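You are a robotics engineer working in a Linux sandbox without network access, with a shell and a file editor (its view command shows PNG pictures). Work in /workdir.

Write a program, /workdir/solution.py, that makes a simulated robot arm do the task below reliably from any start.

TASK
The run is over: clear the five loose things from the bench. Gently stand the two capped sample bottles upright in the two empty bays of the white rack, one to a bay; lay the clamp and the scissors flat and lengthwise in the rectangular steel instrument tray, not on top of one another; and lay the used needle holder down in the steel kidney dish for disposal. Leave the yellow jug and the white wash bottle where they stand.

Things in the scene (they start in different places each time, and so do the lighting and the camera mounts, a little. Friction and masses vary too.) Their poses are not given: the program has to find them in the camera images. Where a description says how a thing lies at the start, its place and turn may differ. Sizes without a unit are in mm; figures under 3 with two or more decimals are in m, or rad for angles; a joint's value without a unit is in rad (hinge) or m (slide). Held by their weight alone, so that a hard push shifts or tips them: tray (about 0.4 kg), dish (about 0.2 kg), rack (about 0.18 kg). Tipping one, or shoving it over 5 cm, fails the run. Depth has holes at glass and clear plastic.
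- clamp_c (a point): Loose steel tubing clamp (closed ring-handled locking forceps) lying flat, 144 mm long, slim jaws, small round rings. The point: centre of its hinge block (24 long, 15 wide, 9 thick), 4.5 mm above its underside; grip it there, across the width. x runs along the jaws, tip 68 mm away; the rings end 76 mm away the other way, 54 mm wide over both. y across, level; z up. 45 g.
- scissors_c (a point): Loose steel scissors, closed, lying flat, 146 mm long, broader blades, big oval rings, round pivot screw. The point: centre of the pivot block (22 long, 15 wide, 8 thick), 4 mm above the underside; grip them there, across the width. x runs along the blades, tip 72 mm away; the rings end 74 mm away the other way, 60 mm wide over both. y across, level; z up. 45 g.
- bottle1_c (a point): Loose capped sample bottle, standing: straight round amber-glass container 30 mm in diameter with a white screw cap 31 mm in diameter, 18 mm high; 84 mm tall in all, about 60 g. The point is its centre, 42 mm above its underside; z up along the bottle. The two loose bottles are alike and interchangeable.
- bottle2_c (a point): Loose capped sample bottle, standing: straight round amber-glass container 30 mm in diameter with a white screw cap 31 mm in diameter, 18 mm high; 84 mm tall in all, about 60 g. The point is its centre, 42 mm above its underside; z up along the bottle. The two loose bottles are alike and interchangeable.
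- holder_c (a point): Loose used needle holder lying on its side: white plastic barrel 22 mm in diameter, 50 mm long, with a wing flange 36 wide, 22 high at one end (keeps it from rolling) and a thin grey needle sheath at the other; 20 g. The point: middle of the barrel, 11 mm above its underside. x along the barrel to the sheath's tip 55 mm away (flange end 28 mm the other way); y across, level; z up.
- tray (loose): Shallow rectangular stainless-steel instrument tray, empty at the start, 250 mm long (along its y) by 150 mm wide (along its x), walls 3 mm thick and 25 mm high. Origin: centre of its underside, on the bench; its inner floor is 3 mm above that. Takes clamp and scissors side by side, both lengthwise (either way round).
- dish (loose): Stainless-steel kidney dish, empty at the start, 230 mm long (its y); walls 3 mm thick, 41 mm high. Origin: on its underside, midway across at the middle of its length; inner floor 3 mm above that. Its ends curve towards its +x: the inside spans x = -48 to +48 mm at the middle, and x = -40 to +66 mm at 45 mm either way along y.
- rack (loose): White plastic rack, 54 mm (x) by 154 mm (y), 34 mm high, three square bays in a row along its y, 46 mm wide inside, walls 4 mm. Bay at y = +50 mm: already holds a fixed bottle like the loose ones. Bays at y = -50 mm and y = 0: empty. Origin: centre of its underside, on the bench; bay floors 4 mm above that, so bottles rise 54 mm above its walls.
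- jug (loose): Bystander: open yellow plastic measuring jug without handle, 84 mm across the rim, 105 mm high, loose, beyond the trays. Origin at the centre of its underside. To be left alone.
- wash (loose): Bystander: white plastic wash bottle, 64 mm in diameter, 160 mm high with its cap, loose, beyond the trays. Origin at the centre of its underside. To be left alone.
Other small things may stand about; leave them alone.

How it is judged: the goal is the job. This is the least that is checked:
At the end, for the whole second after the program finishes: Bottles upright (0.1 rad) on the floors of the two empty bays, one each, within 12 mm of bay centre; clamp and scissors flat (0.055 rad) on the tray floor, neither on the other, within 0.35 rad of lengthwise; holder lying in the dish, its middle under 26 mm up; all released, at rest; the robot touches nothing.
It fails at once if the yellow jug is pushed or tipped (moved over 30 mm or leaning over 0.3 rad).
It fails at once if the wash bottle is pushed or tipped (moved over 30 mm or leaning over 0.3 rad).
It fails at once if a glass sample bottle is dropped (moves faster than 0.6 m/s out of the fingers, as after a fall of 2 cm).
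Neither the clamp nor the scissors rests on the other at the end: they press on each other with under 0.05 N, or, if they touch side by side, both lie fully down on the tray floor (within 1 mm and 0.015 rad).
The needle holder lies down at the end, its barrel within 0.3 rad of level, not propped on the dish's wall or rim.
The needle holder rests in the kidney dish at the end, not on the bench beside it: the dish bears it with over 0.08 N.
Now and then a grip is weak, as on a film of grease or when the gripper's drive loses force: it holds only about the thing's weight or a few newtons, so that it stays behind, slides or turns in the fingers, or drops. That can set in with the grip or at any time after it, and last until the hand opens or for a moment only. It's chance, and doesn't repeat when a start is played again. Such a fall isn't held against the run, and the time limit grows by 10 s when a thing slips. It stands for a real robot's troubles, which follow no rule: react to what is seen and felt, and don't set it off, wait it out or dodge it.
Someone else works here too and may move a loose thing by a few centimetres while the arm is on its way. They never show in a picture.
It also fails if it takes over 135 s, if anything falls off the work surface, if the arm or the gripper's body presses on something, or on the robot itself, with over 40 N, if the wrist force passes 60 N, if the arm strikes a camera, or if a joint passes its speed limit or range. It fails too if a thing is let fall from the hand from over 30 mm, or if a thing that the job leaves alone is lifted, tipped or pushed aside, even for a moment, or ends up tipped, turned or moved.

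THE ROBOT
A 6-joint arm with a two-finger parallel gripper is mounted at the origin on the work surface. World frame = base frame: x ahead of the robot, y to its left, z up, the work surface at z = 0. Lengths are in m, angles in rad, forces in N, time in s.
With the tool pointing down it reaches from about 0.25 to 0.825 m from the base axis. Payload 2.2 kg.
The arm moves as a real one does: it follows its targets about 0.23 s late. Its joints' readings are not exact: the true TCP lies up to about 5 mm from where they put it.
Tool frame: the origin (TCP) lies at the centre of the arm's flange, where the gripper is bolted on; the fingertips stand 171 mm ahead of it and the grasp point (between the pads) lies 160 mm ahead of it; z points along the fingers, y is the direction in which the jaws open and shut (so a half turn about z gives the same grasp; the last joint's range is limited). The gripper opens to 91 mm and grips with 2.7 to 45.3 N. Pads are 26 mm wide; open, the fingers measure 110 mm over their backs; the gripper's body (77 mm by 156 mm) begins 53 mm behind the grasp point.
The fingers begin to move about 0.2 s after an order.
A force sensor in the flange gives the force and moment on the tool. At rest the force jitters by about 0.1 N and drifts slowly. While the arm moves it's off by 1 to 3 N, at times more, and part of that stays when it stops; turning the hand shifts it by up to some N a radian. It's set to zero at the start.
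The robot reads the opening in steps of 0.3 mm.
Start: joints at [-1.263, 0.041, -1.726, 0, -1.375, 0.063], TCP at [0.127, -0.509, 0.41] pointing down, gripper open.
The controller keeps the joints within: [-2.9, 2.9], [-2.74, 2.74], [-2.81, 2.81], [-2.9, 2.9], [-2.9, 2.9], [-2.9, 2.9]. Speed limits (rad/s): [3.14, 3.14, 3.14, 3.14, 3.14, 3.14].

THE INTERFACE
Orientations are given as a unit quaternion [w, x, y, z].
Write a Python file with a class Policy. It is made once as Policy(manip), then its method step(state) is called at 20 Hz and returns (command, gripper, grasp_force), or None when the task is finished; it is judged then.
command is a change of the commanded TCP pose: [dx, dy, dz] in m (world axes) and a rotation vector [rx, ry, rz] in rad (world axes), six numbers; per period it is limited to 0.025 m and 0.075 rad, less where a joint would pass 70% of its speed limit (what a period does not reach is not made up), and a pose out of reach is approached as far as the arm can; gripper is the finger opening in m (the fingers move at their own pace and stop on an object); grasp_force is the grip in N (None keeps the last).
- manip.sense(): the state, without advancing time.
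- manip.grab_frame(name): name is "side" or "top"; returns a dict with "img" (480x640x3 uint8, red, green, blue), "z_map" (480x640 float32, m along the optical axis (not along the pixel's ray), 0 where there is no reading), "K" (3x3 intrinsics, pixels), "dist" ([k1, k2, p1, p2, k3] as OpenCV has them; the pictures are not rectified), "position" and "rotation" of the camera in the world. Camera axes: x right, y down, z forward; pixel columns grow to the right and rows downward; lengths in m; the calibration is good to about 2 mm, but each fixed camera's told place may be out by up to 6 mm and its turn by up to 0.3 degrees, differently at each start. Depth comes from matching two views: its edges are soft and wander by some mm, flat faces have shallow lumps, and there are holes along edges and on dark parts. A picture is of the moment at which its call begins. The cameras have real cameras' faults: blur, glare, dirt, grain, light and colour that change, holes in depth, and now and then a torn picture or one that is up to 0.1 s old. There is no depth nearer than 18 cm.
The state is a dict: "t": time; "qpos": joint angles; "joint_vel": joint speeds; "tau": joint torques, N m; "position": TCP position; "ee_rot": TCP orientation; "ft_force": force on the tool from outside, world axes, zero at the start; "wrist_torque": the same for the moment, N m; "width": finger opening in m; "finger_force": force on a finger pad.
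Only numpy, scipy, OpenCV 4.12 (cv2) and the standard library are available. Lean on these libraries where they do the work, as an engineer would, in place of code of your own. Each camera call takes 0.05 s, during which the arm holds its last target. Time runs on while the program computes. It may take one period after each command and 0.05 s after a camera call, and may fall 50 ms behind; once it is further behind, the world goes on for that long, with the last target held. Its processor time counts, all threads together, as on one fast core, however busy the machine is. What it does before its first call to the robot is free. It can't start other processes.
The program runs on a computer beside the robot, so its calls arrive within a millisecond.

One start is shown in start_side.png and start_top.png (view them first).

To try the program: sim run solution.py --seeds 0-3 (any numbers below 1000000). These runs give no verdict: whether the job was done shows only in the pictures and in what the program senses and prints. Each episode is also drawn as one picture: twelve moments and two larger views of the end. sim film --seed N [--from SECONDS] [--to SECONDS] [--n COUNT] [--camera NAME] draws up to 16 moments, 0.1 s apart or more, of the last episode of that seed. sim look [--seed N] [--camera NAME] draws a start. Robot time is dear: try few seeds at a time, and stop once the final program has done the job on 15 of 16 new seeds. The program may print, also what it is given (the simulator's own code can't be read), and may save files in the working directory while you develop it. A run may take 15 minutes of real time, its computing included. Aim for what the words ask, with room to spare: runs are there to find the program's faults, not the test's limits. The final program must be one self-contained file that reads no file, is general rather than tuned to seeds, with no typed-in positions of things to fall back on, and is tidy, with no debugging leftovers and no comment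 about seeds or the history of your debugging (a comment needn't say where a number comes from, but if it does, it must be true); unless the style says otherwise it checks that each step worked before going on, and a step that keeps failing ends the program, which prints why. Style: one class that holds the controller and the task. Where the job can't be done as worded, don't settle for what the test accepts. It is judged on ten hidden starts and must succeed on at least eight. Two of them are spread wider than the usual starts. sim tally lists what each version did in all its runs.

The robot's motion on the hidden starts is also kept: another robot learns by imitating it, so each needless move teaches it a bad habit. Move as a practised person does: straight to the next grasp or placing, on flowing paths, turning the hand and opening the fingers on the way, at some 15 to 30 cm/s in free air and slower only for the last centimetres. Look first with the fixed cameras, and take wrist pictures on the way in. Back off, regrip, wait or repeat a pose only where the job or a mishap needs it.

View /workdir/start_side.png

View /workdir/start_top.png

```bash
cd /workdir; ls -la; sim --help; sim run --help; sim look --help; sim film --help; nproc; python3 -V; python3 -c "import matplotlib; print(1)"
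```

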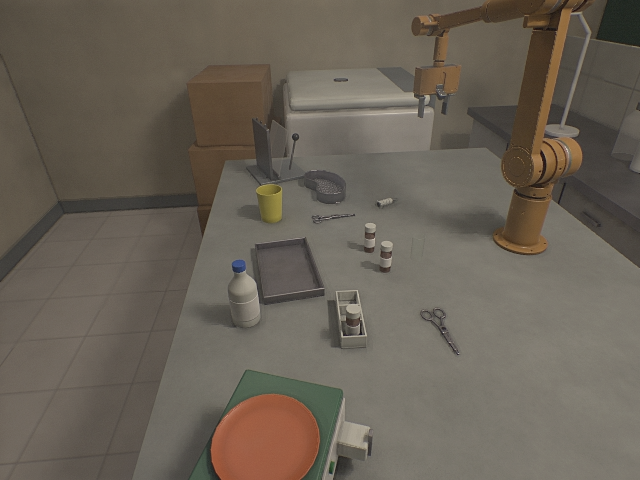

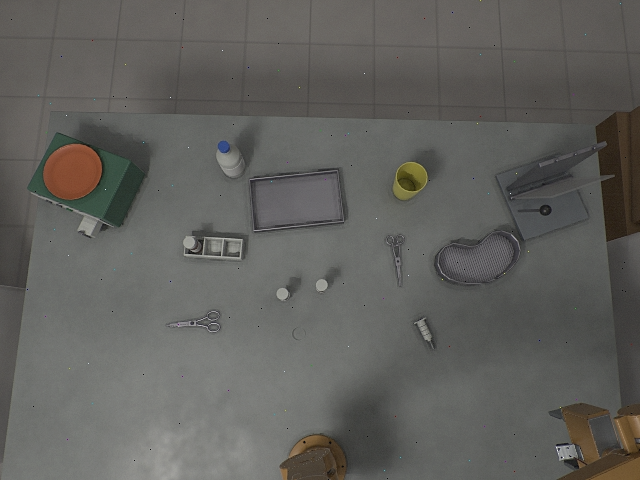

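```text
total 772
drwxr-xr-x  3 agent agent   4096 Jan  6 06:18 .
drwxr-xr-x 23 root  root    4096 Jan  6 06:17 ..
drwxr-xr-x  2 agent agent   4096 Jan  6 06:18 pics
-rw-r--r--  1 agent agent 379159 Jan  1  1970 start_side.png
-rw-r--r--  1 agent agent 396642 Jan  1  1970 start_top.png
usage: sim [-h] {run,look,film,tally} ...

positional arguments:
  {run,look,film,tally}

options:
  -h, --help            show this help message and exit
usage: sim run [-h] [--seeds SEEDS] [--film] program

positional arguments:
  program

options:
  -h, --help     show this help message and exit
  --seeds SEEDS
  --film
usage: sim look [-h] [--seed SEED] [--camera CAMERA]

options:
  -h, --help       show this help message and exit
  --seed SEED
  --camera CAMERA
usage: sim film [-h] [--seed SEED] [--from START] [--to STOP] [--n N]
                [--camera CAMERA]

options:
  -h, --help       show this help message and exit
  --seed SEED
  --from START
  --to STOP
  --n N
  --camera CAMERA
4
Python 3.13.15
Traceback (most recent call last):
  File "<string>", line 1, in <module>
    import matplotlib; print(1)
    ^^^^^^^^^^^^^^^^^
ModuleNotFoundError: No module named 'matplotlib'
```

```bash
cd /workdir; mkdir -p data; cat > cap.py <<'E'
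import numpy as np, pickle, time, os
class Policy:
    def __init__(s, m):
        s.m=m
    def step(s, st):
        fr={'top':[], 'side':[]}
        for i in range(4):
            for n in fr: fr[n].append(s.m.grab_frame(n))
        print(st); print(s.m.sense()['t'])
        for n in fr:
            print({k:v for k,v in fr[n][0].items() if k not in('img','z_map')})
        k=len(os.listdir('/workdir/data'))
        pickle.dump(fr,open('/workdir/data/cap_%d.pkl'%time.time_ns(),'wb'))
        return None
E
time sim run cap.py --seeds 0; ls data pics; sim tally
```

```text
seed 0: ran (1.7 s)
  peaks (forces smoothed over 0.04 s; joint_speed as a share of its limit): {'wrist_N': 0.02, 'joint_speed': 0.0}
  printed:
    {'t': 0.0, 'qpos': array([-1.26341580e+00,  4.16222735e-02, -1.72702766e+00,  1.38313841e-04,
           -1.37459884e+00,  6.25584415e-02]), 'joint_vel': array([ 6.67145980e-04, -3.58840751e-04, -1.52508811e-03, -5.70472057e-04,
           -1.15312224e-03,  2.82226257e-05]), 'tau': array([ 9.66842706e-03, -1.98982908e+01,  1.27835953e+01, -4.69909430e-01,
           -8.46544986e-03,  5.83576169e-03]), 'position': array([ 0.12721458, -0.50923089,  0.40895793]), 'ee_rot': array([-5.23806550e-04,  7.88148653e-01, -6.15484371e-01, -6.44907710e-04]), 'ft_force': array([0., 0., 0.]), 'wrist_torque': array([-6.07989976e-05, -8.55461320e-04,  5.17477449e-04]), 'finger_force': 0.0, 'width': 0.09142700000000001}
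    0.4
    {'K': array([[462.02      ,   0.        , 323.15333333],
           [  0.        , 462.16      , 241.62666667],
           [  0.        ,   0.        ,   1.        ]]), 'dist': array([ 5.900e-03, -4.444e-02, -1.500e-04, -7.000e-05,  3.001e-02]), 'position': array([ 0.33864493, -0.0033863 ,  1.25076764]), 'rotation': array([ 0.07207236, -0.69455047,  0.71216462, -0.07229639])}
    {'K': array([[413.16666667,   0.        , 319.5       ],
           [  0.        , 413.16666667, 239.5       ],
           [  0.        ,   0.        ,   1.        ]]), 'dist': array([-0.,  0.,  0.,  0.,  0.]), 'position': array([0.65566617, 0.96346592, 0.66031392]), 'rotation': array([-0.02188267,  0.02131788,  0.87421465, -0.48457759])}
1 run
data:
cap_1799216318612398032.pkl

pics:
version 1, cap.py: 1 runs, on seeds 0; peak wrist force 0 N, highest fall 0 mm, largest shift of a thing to be left alone 0 mm
The program as it stands hasn't run.

real	0m12.565s
user	0m0.045s
sys	0m0.020s
```

```bash
cd /workdir; sed -i '/print/d; /for n in fr:$/d' cap.py; cat cap.py; for s in 1 2 3 4 5 6 7 8 9 10 11; do sim run cap.py --seeds $s >/dev/null; done; i=0; for f in $(ls data/cap_*); do mv $f data/s$i.pkl; i=$((i+1)); done; ls data pics
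cat > v.py <<'E'
import pickle,cv2,numpy as np
for cam in('top','side'):
  ims=[pickle.load(open(f'data/s{i}.pkl','rb'))[cam][0]['img'][...,::-1] for i in range(12)]
  for k in range(2):
    a=ims[6*k:6*k+6]
    cv2.imwrite(f'pics/m_{cam}{k}.png',np.vstack([np.hstack(a[:3]),np.hstack(a[3:])]))
E
python3 v.py
```

View /workdir/pics/m_top0.png

View /workdir/pics/m_top1.png

View /workdir/pics/m_side0.png

```text
import numpy as np, pickle, time, os
class Policy:
    def __init__(s, m):
        s.m=m
    def step(s, st):
        fr={'top':[], 'side':[]}
        for i in range(4):
            for n in fr: fr[n].append(s.m.grab_frame(n))
        k=len(os.listdir('/workdir/data'))
        pickle.dump(fr,open('/workdir/data/cap_%d.pkl'%time.time_ns(),'wb'))
        return None
data:
s0.pkl
s1.pkl
s10.pkl
s11.pkl
s2.pkl
s3.pkl
s4.pkl
s5.pkl
s6.pkl
s7.pkl
s8.pkl
s9.pkl

pics:
```

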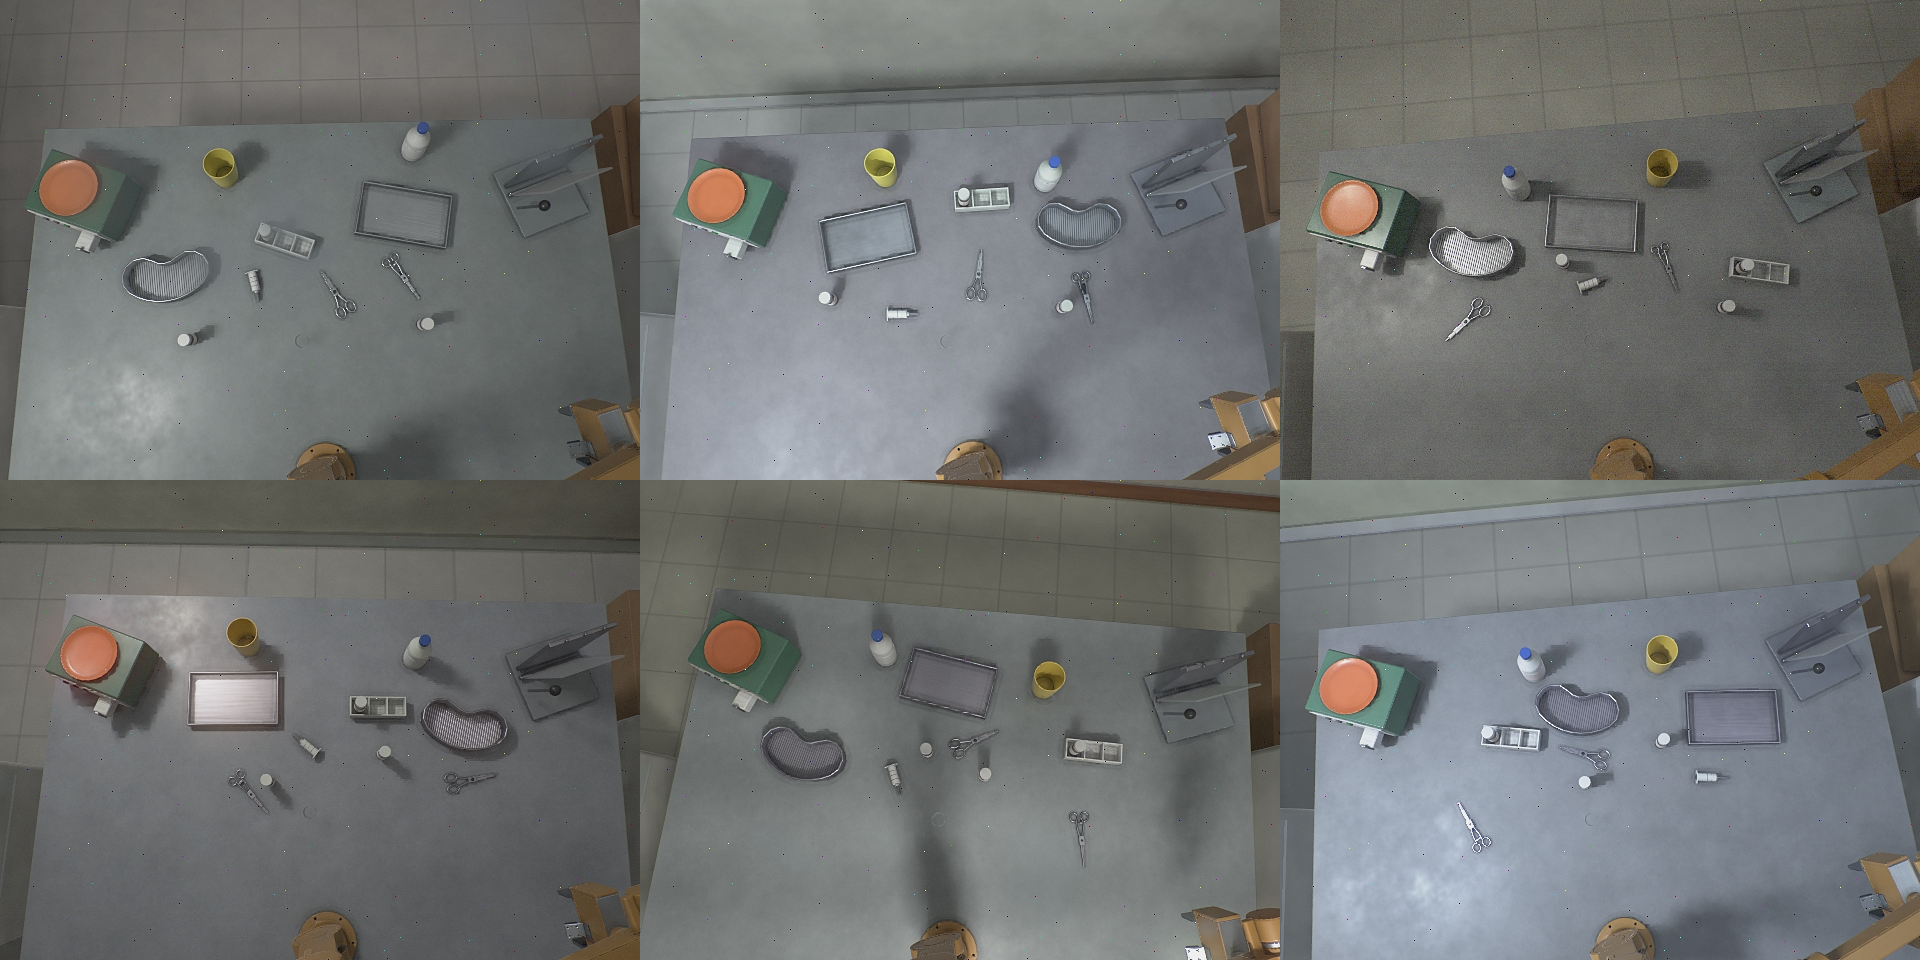

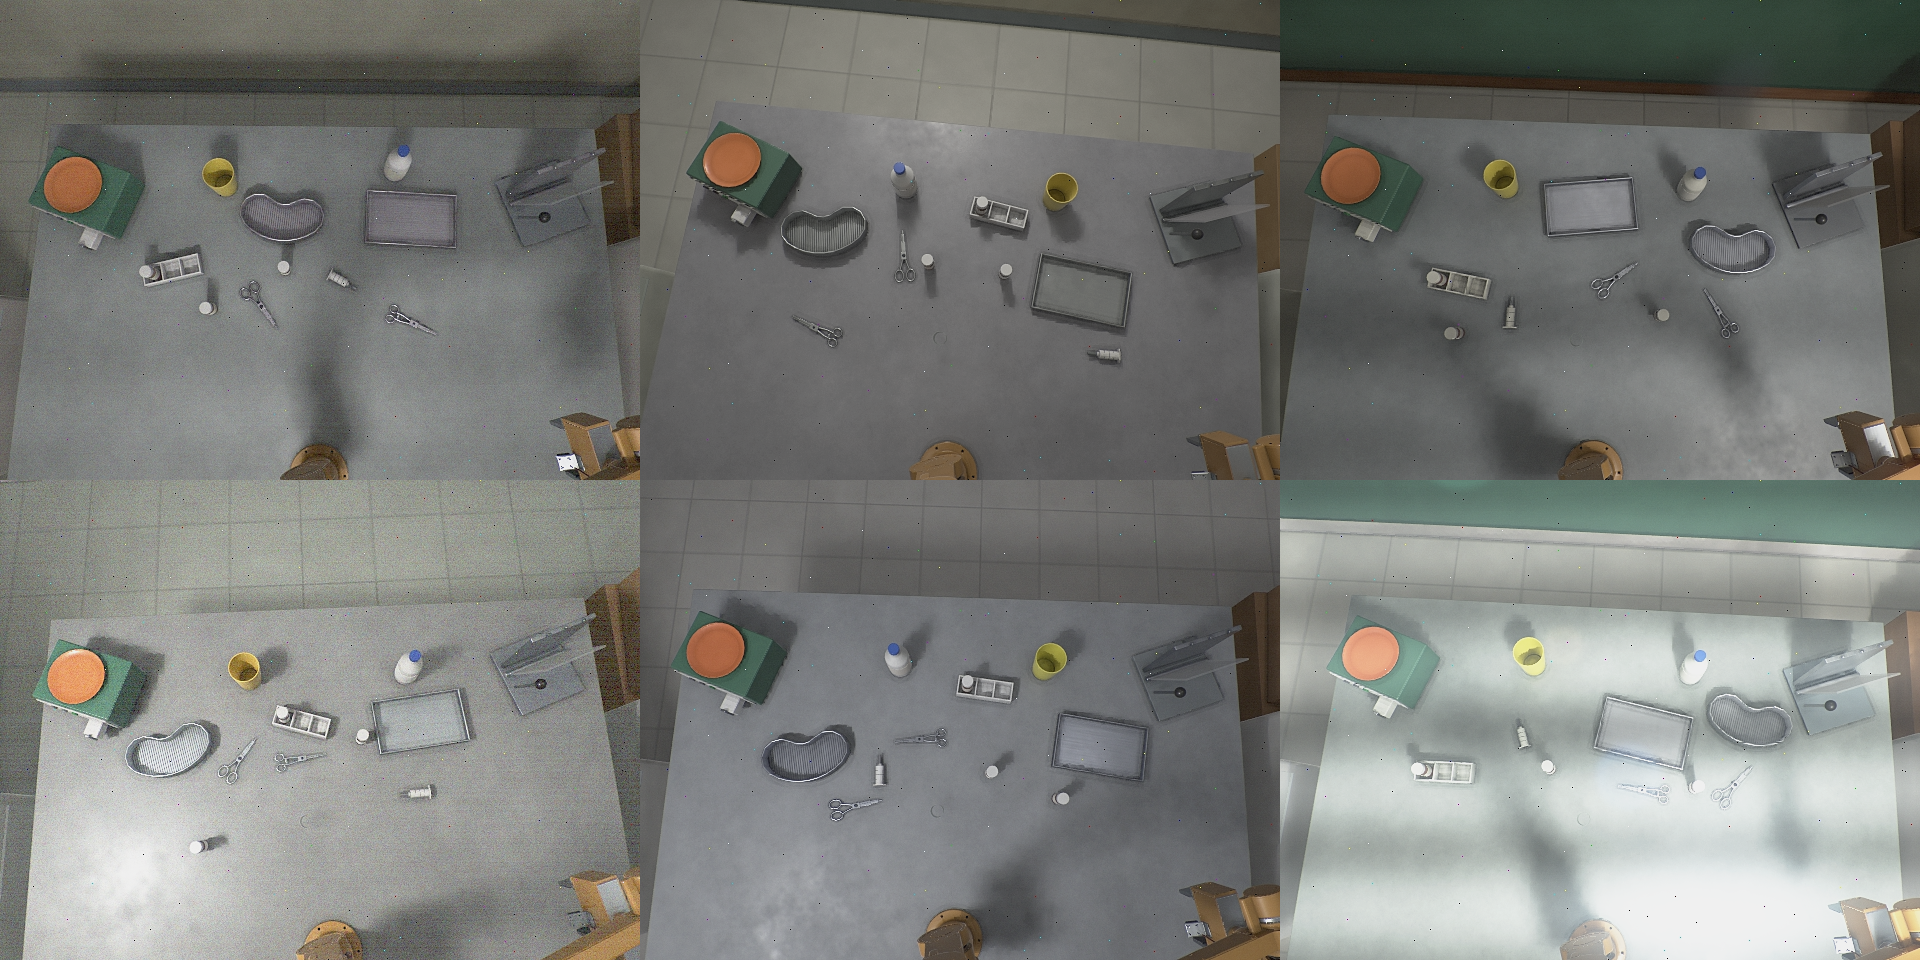

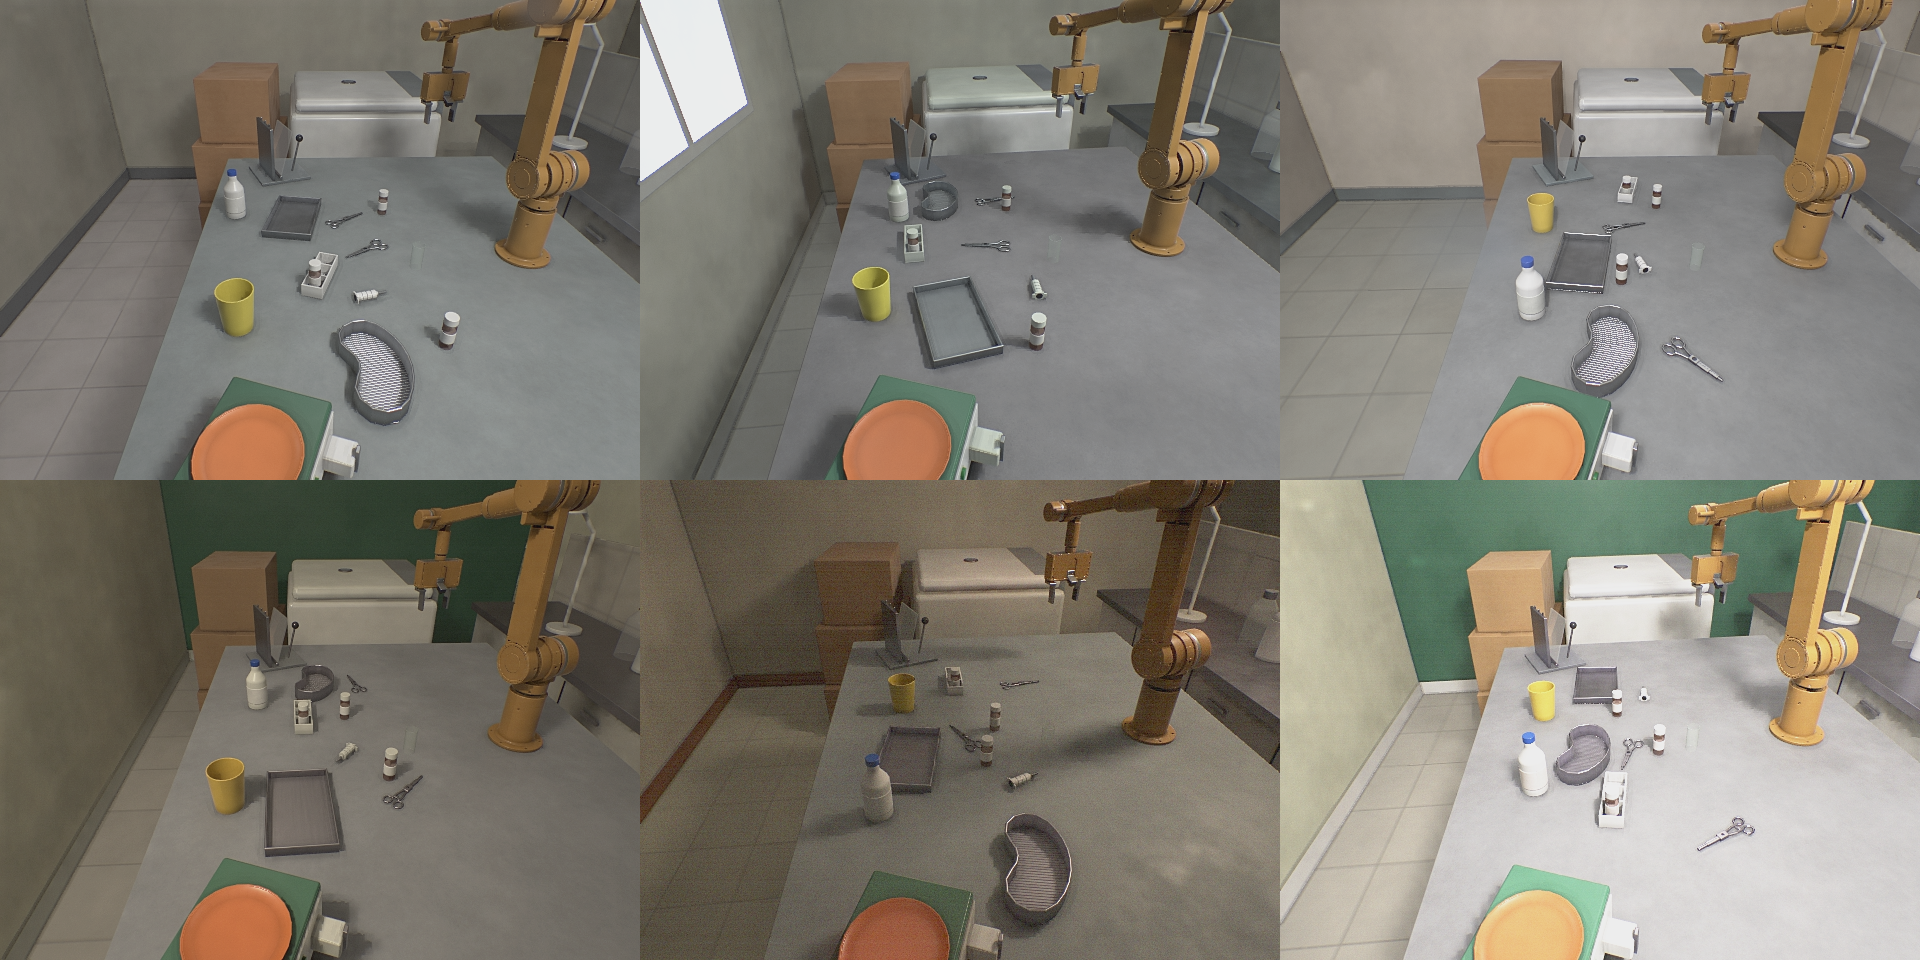

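```bash
cd /workdir; cat > common.py <<'E'
import pickle,cv2,numpy as np
from scipy.spatial.transform import Rotation as Rot
def load(i): return pickle.load(open(f'data/s{i}.pkl','rb'))
def RR(f): q=f['rotation']; return Rot.from_quat([q[1],q[2],q[3],q[0]]).as_matrix()
def cloud(f,z):
    u,v=np.meshgrid(np.arange(640.),np.arange(480.))
    r=cv2.undistortPoints(np.stack([u,v],-1).reshape(-1,1,2),f['K'],f['dist']).reshape(480,640,2)
    r=np.dstack([r,np.ones((480,640))])
    return (r*z[...,None])@RR(f).T+f['position']
def proj(f,P):
    R=RR(f); c=(P.reshape(-1,3)-f['position'])@R
    x,y=c[:,0]/c[:,2],c[:,1]/c[:,2]; k1,k2,p1,p2,k3=f['dist']; r=x*x+y*y; g=1+k1*r+k2*r*r+k3*r**3
    K=f['K']
    return np.stack([K[0,0]*(x*g+2*p1*x*y+p2*(r+2*x*x))+K[0,2],K[1,1]*(y*g+p1*(r+2*y*y)+2*p2*x*y)+K[1,2]],-1).reshape(P.shape[:-1]+(2,))
def ortho(f,img,z=0,res=.001,x=(.2,.9),y=(-.65,.65),interp=cv2.INTER_CUBIC):
    X,Y=np.meshgrid(np.arange(x[1],x[0],-res),np.arange(y[1],y[0],-res),indexing='ij')
    uv=proj(f,np.dstack([X,Y,X*0+z])).astype(np.float32)
    return cv2.remap(img,uv,None,interp)
E
cat > v2.py <<'E'
from common import *
import sys
for i in map(int,sys.argv[1:]):
    d=load(i); out=[]
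    for cam in ('top','side'):
        fs=d[cam]; f=fs[0]
        Z=np.array([g['z_map'] for g in fs]); n=(Z>0).sum(0); z=Z.sum(0)/np.maximum(n,1)
        P=cloud(f,z); h=P[...,2]
        m=(n>0)&(abs(h)<.012)&(P[...,0]>.1)&(P[...,0]<.8)&(abs(P[...,1])<.6)
        A=np.c_[P[m][:,:2],np.ones(m.sum())]; c=np.linalg.lstsq(A,h[m],rcond=None)[0]
        print(i,cam,c,np.std(h[m]-A@c), 'temporal',np.median(Z.std(0)[m]),f['position'])
        hc=cv2.applyColorMap(np.clip((h+.01)/.06*255,0,255).astype(np.uint8),cv2.COLORMAP_TURBO); hc[n==0]=0
        im=np.mean([g['img'] for g in fs],0).astype(np.uint8)[...,::-1].copy()
        out.append(np.vstack([ortho(f,im,x=(.22,.88),y=(-.55,.55)),ortho(f,hc,x=(.22,.88),y=(-.55,.55),interp=cv2.INTER_NEAREST)]))
    cv2.imwrite(f'pics/o{i}.png',np.hstack(out))
E
python3 v2.py 0 1 2 3 4 5 6 7 8 9 10 11
```

View /workdir/pics/o0.png

View /workdir/pics/o11.png

```text
0 top [0.00147588 0.00127074 0.0009669 ] 0.0021588432023459947 temporal 0.0022884044 [ 0.33864493 -0.0033863   1.25076764]
0 side [-0.00158359  0.0019195  -0.00267209] 0.0025318966832794595 temporal 0.0017925368 [0.65566617 0.96346592 0.66031392]
1 top [0.00123608 0.00421942 0.00094968] 0.002389801304471388 temporal 0.002373707 [0.32113891 0.00718625 1.27182703]
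1 side [ 8.26140713e-05 -1.49846653e-03 -1.02989663e-03] 0.0021668237654129566 temporal 0.0018521236 [0.65523287 0.97779483 0.67473227]
2 top [ 0.0048978   0.00031051 -0.00128825] 0.0022132568007301916 temporal 0.0023786684 [0.33256831 0.02414156 1.27713644]
2 side [ 0.00888991  0.00168985 -0.00913335] 0.00258608520220479 temporal 0.0018789208 [0.65150632 0.98172607 0.69648892]
3 top [ 0.00166361 -0.00346692 -0.00059144] 0.002269368366166224 temporal 0.00240133 [0.34559803 0.00734331 1.27804677]
3 side [ 0.00287307 -0.0047376   0.00246199] 0.001634113045169065 temporal 0.001763026 [0.63521261 0.98732027 0.66100947]
4 top [ 0.00157336 -0.0002811  -0.00452991] 0.002790034313712355 temporal 0.0023964352 [ 0.32219498 -0.00591665  1.2752159 ]
4 side [ 0.00089024  0.00274475 -0.00366195] 0.0024625030588263075 temporal 0.0018302288 [0.67086607 0.9506517  0.68927507]
5 top [ 0.00252877 -0.00028125 -0.00271425] 0.0025368262755336305 temporal 0.0023517846 [0.3310922  0.01902935 1.26288876]
5 side [ 0.00225808  0.00130436 -0.0014564 ] 0.0020338492930604872 temporal 0.0017849107 [0.638258   0.97448383 0.68017735]
6 top [ 2.34773783e-03 -4.29315829e-03 -2.99764869e-05] 0.0021436175855310984 temporal 0.0023416793 [ 0.35825882 -0.00696845  1.26529765]
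6 side [ 0.00551832 -0.00132507 -0.0008975 ] 0.0017011755907879059 temporal 0.0017875631 [0.65581818 0.964028   0.67357543]
7 top [ 0.00481851 -0.00106736 -0.00217095] 0.002277675223345891 temporal 0.0023173948 [ 0.3179352  -0.00224083  1.25584328]
7 side [ 0.00255586 -0.00031611 -0.00131562] 0.0019663330800890407 temporal 0.00179825 [0.63722531 0.95920653 0.68074961]
8 top [ 1.69200834e-03 -9.32996674e-05  1.03230066e-03] 0.002178175187306161 temporal 0.002337478 [0.35309179 0.01565015 1.26770257]
8 side [-0.00042941 -0.00276404  0.00439072] 0.0015945653137487944 temporal 0.0018527466 [0.67026202 0.96511819 0.69891742]
9 top [ 0.00199898 -0.00048987  0.00217697] 0.0021268388036597367 temporal 0.0024222669 [0.33150484 0.00649064 1.27651902]
9 side [ 0.00174268  0.00186796 -0.00913932] 0.003189907940535129 temporal 0.0018124263 [0.66877957 0.97999685 0.6829839 ]
10 top [ 0.00103122  0.00273001 -0.00124298] 0.0026226779861508874 temporal 0.0024119208 [ 0.35794565 -0.00253122  1.28211081]
10 side [-0.00083413  0.002502   -0.00299154] 0.002598630553065765 temporal 0.0019130609 [0.67273144 0.9823143  0.69931394]
11 top [-0.00121902 -0.00141399  0.00119867] 0.002370590628074107 temporal 0.0026731193 [ 3.28100523e-01 -9.56428327e-04  1.28238160e+00]
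11 side [0.00031873 0.00124123 0.00276739] 0.001671496944612441 temporal 0.001961838 [0.66241171 0.96138305 0.70286679]
```

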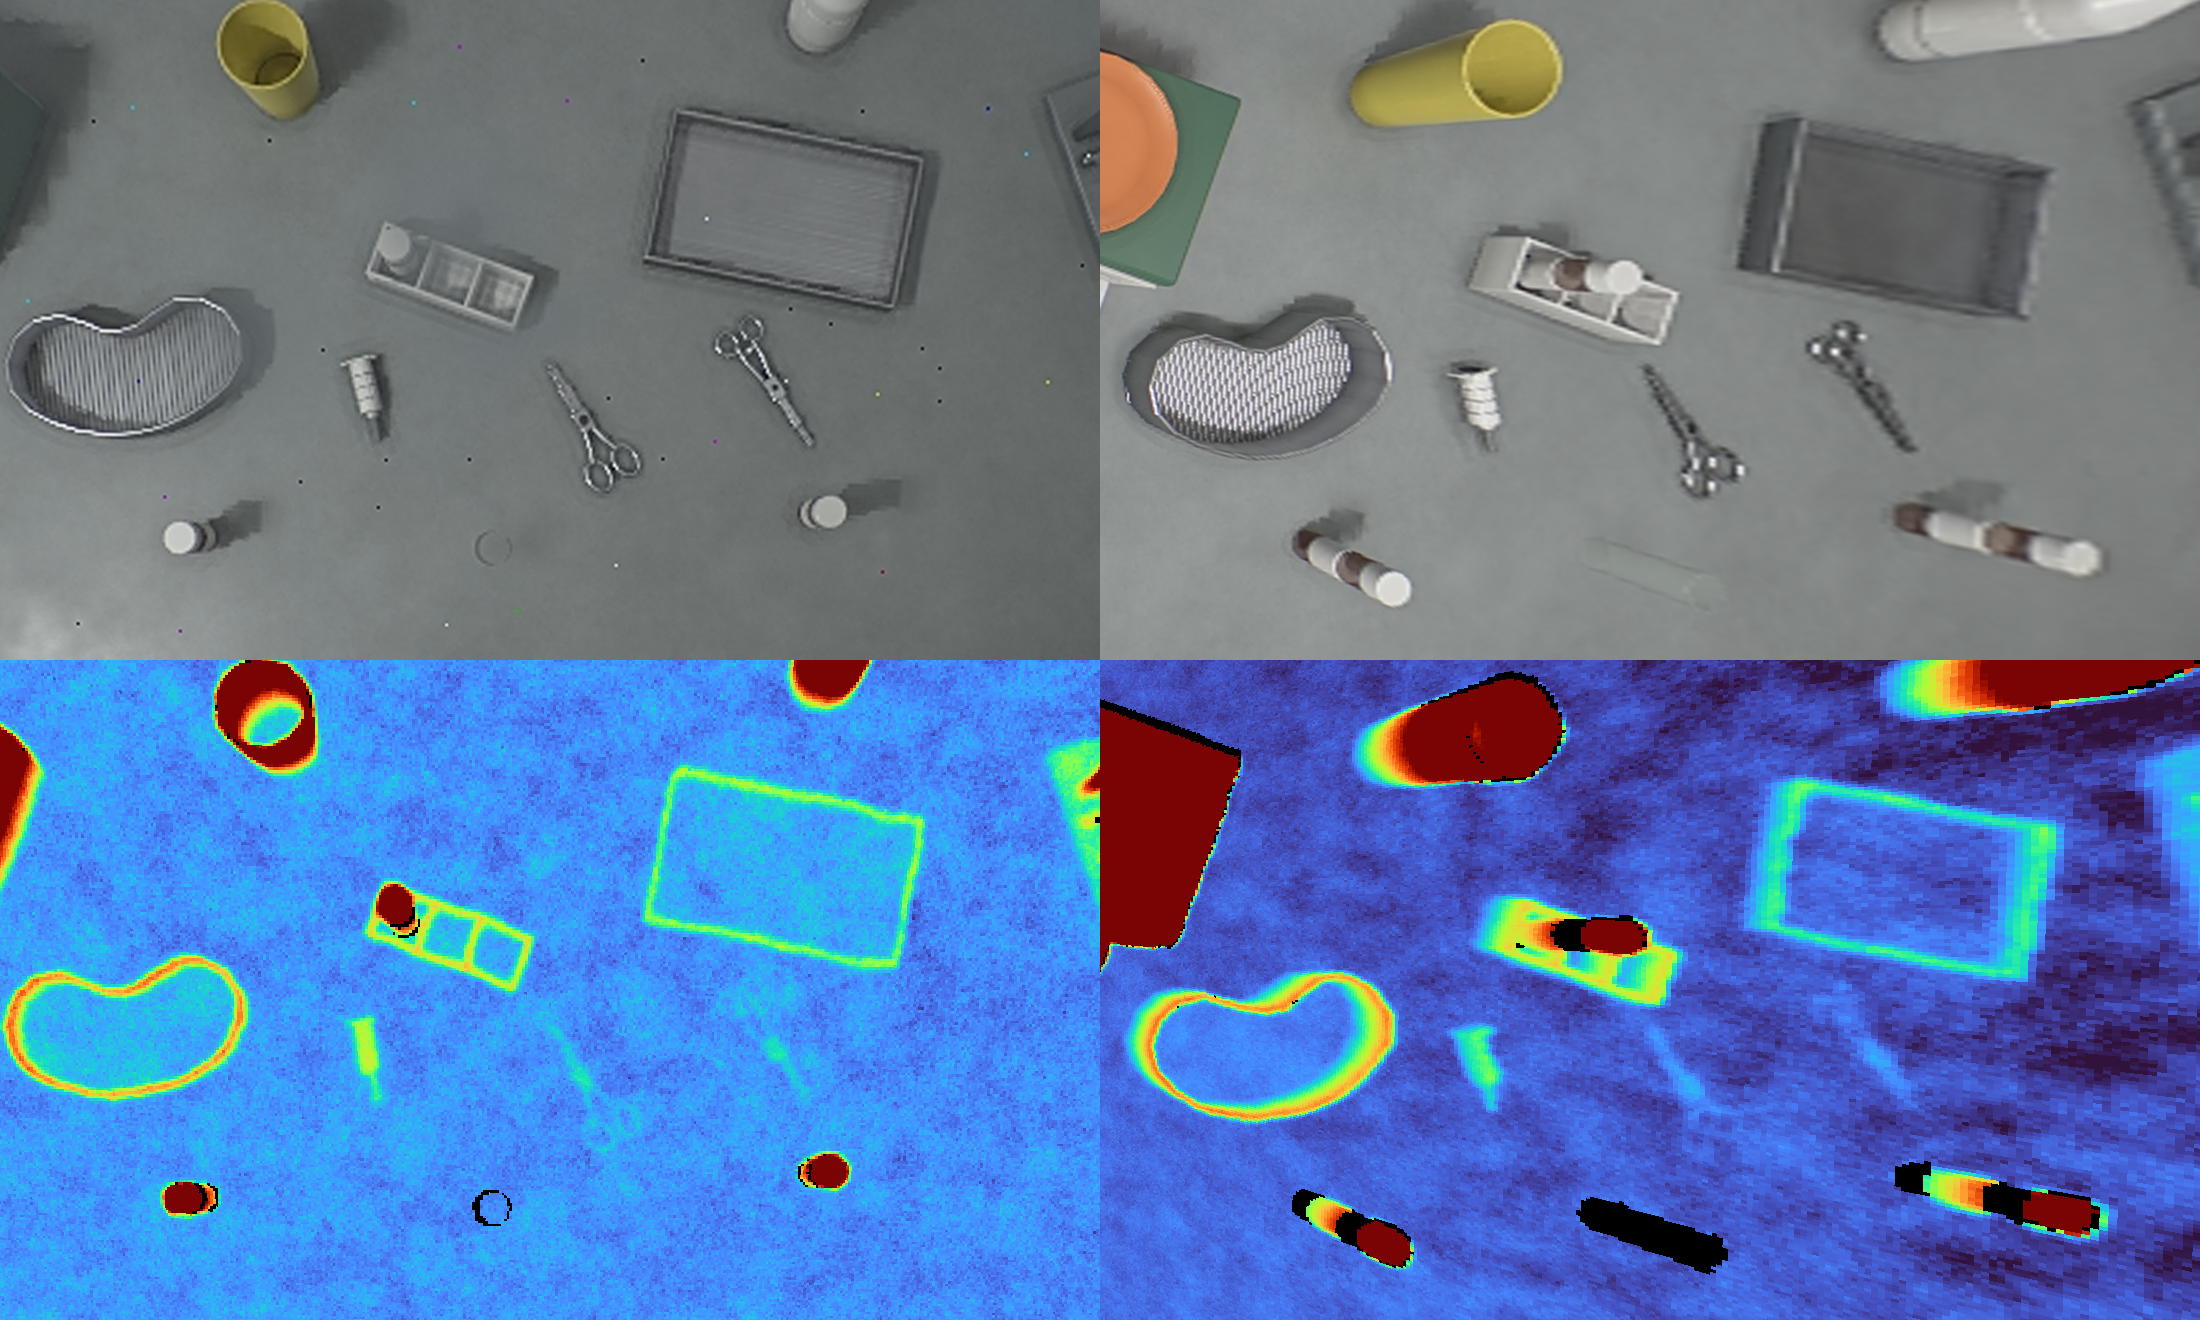

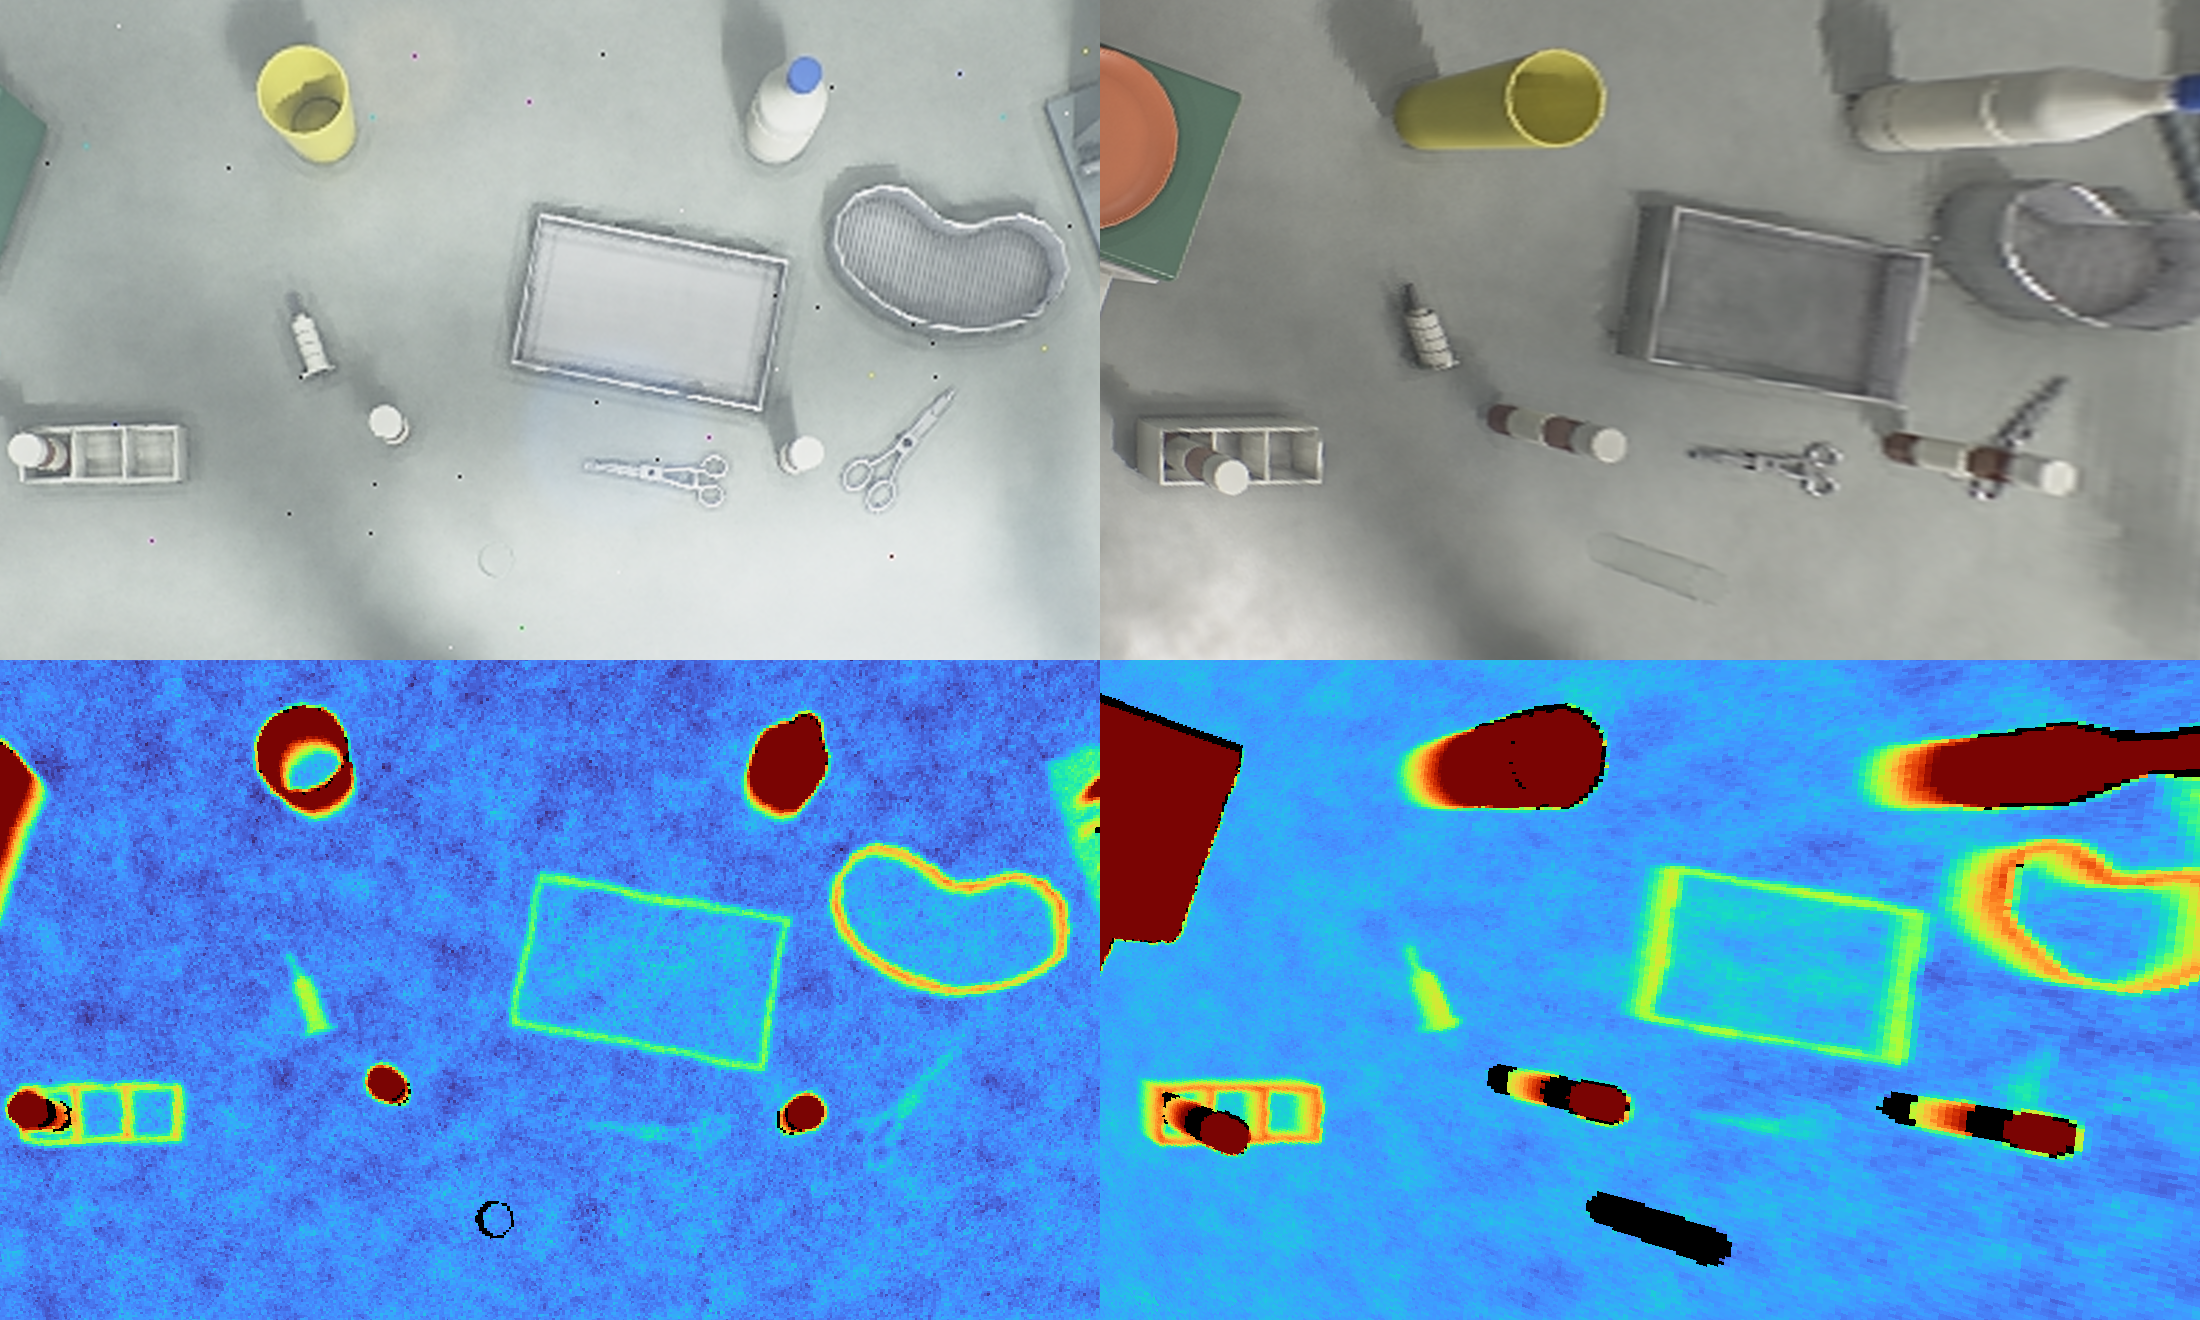

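```bash
cd /workdir; cat > sysid.py <<'E'
import numpy as np, pickle, time
from scipy.spatial.transform import Rotation as Rot
def down(yaw): return Rot.from_euler('z',yaw)*Rot.from_euler('x',np.pi)
class Policy:
    def __init__(s, m):
        s.m=m; s.g=None; s.log=[]; s.fr=[]; s.w=.09; s.f=20
    def step(s, st):
        s.st=st
        if s.g is None:
            s.p=st['position'].copy(); s.R=Rot.from_quat(np.roll(st['ee_rot'],-1)); s.g=s.run()
        try: p,R=next(s.g)
        except StopIteration:
            pickle.dump((s.log,s.fr),open('/workdir/data/sysid_%d.pkl'%time.time_ns(),'wb')); return None
        c=np.r_[p-s.p,(R*s.R.inv()).as_rotvec()]; s.p=p.copy(); s.R=R
        s.log.append(dict(st,cp=p.copy(),cR=R.as_quat(),cw=s.w))
        return c,s.w,s.f
    def go(s,p,R,v=.25):
        p0=s.p.copy();R0=s.R; rv=(R*R0.inv()).as_rotvec(); p=np.array(p)
        n=int(max(np.linalg.norm(p-p0)/v,np.linalg.norm(rv)/.8)*1.3/.05)+4
        for i in range(1,n+1):
            u=.5-.5*np.cos(np.pi*i/n)
            yield p0+(p-p0)*u, Rot.from_rotvec(rv*u)*R0
    def wait(s,n):
        for i in range(n): yield s.p,s.R
    def snap(s):
        yield from s.wait(10)
        s.fr.append(dict(st=s.st,top=[s.m.grab_frame('top') for i in range(2)],side=[s.m.grab_frame('side') for i in range(2)]))
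    def run(s):
        yield from s.snap()
        for x,y,yaw,w in [(.42,-.35,-1.57,.09),(.6,-.25,-1.2,.03),(.62,0,-.0,.0),(.6,.05,1.57,.03),(.5,.35,1.4,.09),(.36,.3,.3,.04)]:
            s.w=w
            yield from s.go([x,y,.171+.12],down(yaw))
            yield from s.snap()
        # touch
        yield from s.go([.27,.3,.171+.12],down(.3))
        yield from s.go([.27,.3,.171+.015],down(.3))
        yield from s.wait(8)
        f0=s.st['ft_force'][2]
        for i in range(60):
            if s.st['ft_force'][2]-f0>3: break
            yield s.p-[0,0,.0005],s.R
        print('touch',s.st['position'],s.p)
        yield s.st['position']*[0,0,1]+s.p*[1,1,0],s.R
        yield from s.snap()
        yield s.p+[0,0,.01],s.R
        yield from s.wait(15)
        yield from s.go([.35,.3,.171+.2],down(.3))
        yield from s.go([.35,.3,.171+.2],down(.3)*Rot.from_euler('y',.7))
        yield from s.snap()
        yield from s.go([.35,.3,.171+.2],down(1.3)*Rot.from_euler('y',.5))
        yield from s.snap()
E
sim run sysid.py --seeds 0; mv data/sysid_* data/id0.pkl; ls pics
```

```text
seed 0: stopped at 27.65 s: the program stopped with an error, or used up its computing time (27.65 s)
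  peaks (forces smoothed over 0.04 s; joint_speed as a share of its limit): {'wrist_N': 15.87, 'joint_speed': 0.48}
  printed:
    Traceback (most recent call last):
      File "/workdir/sysid.py", line 11, in step
        try: p,R=next(s.g)
                 ~~~~^^^^^
    StopIteration
    
    During handling of the above exception, another exception occurred:
    
    Traceback (most recent call last):
      File "/workdir/sysid.py", line 13, in step
        pickle.dump((s.log,s.fr),open('/workdir/data/sysid_%d.pkl'%time.time_ns(),'wb')); return None
        ~~~~~~~~~~~^^^^^^^^^^^^^^^^^^^^^^^^^^^^^^^^^^^^^^^^^^^^^^^^^^^^^^^^^^^^^^^^^^^^^
    OSError: [Errno 27] File too large
    touch [0.27001471 0.29989849 0.1710129 ] [0.27  0.3   0.168]
seed 0 drawn, picture: /workdir/pics/film_13_0.png
1 run
film_13_0.png
m_side0.png
m_side1.png
m_top0.png
m_top1.png
o0.png
o1.png
o10.png
o11.png
o2.png
o3.png
o4.png
o5.png
o6.png
o7.png
o8.png
o9.png
```

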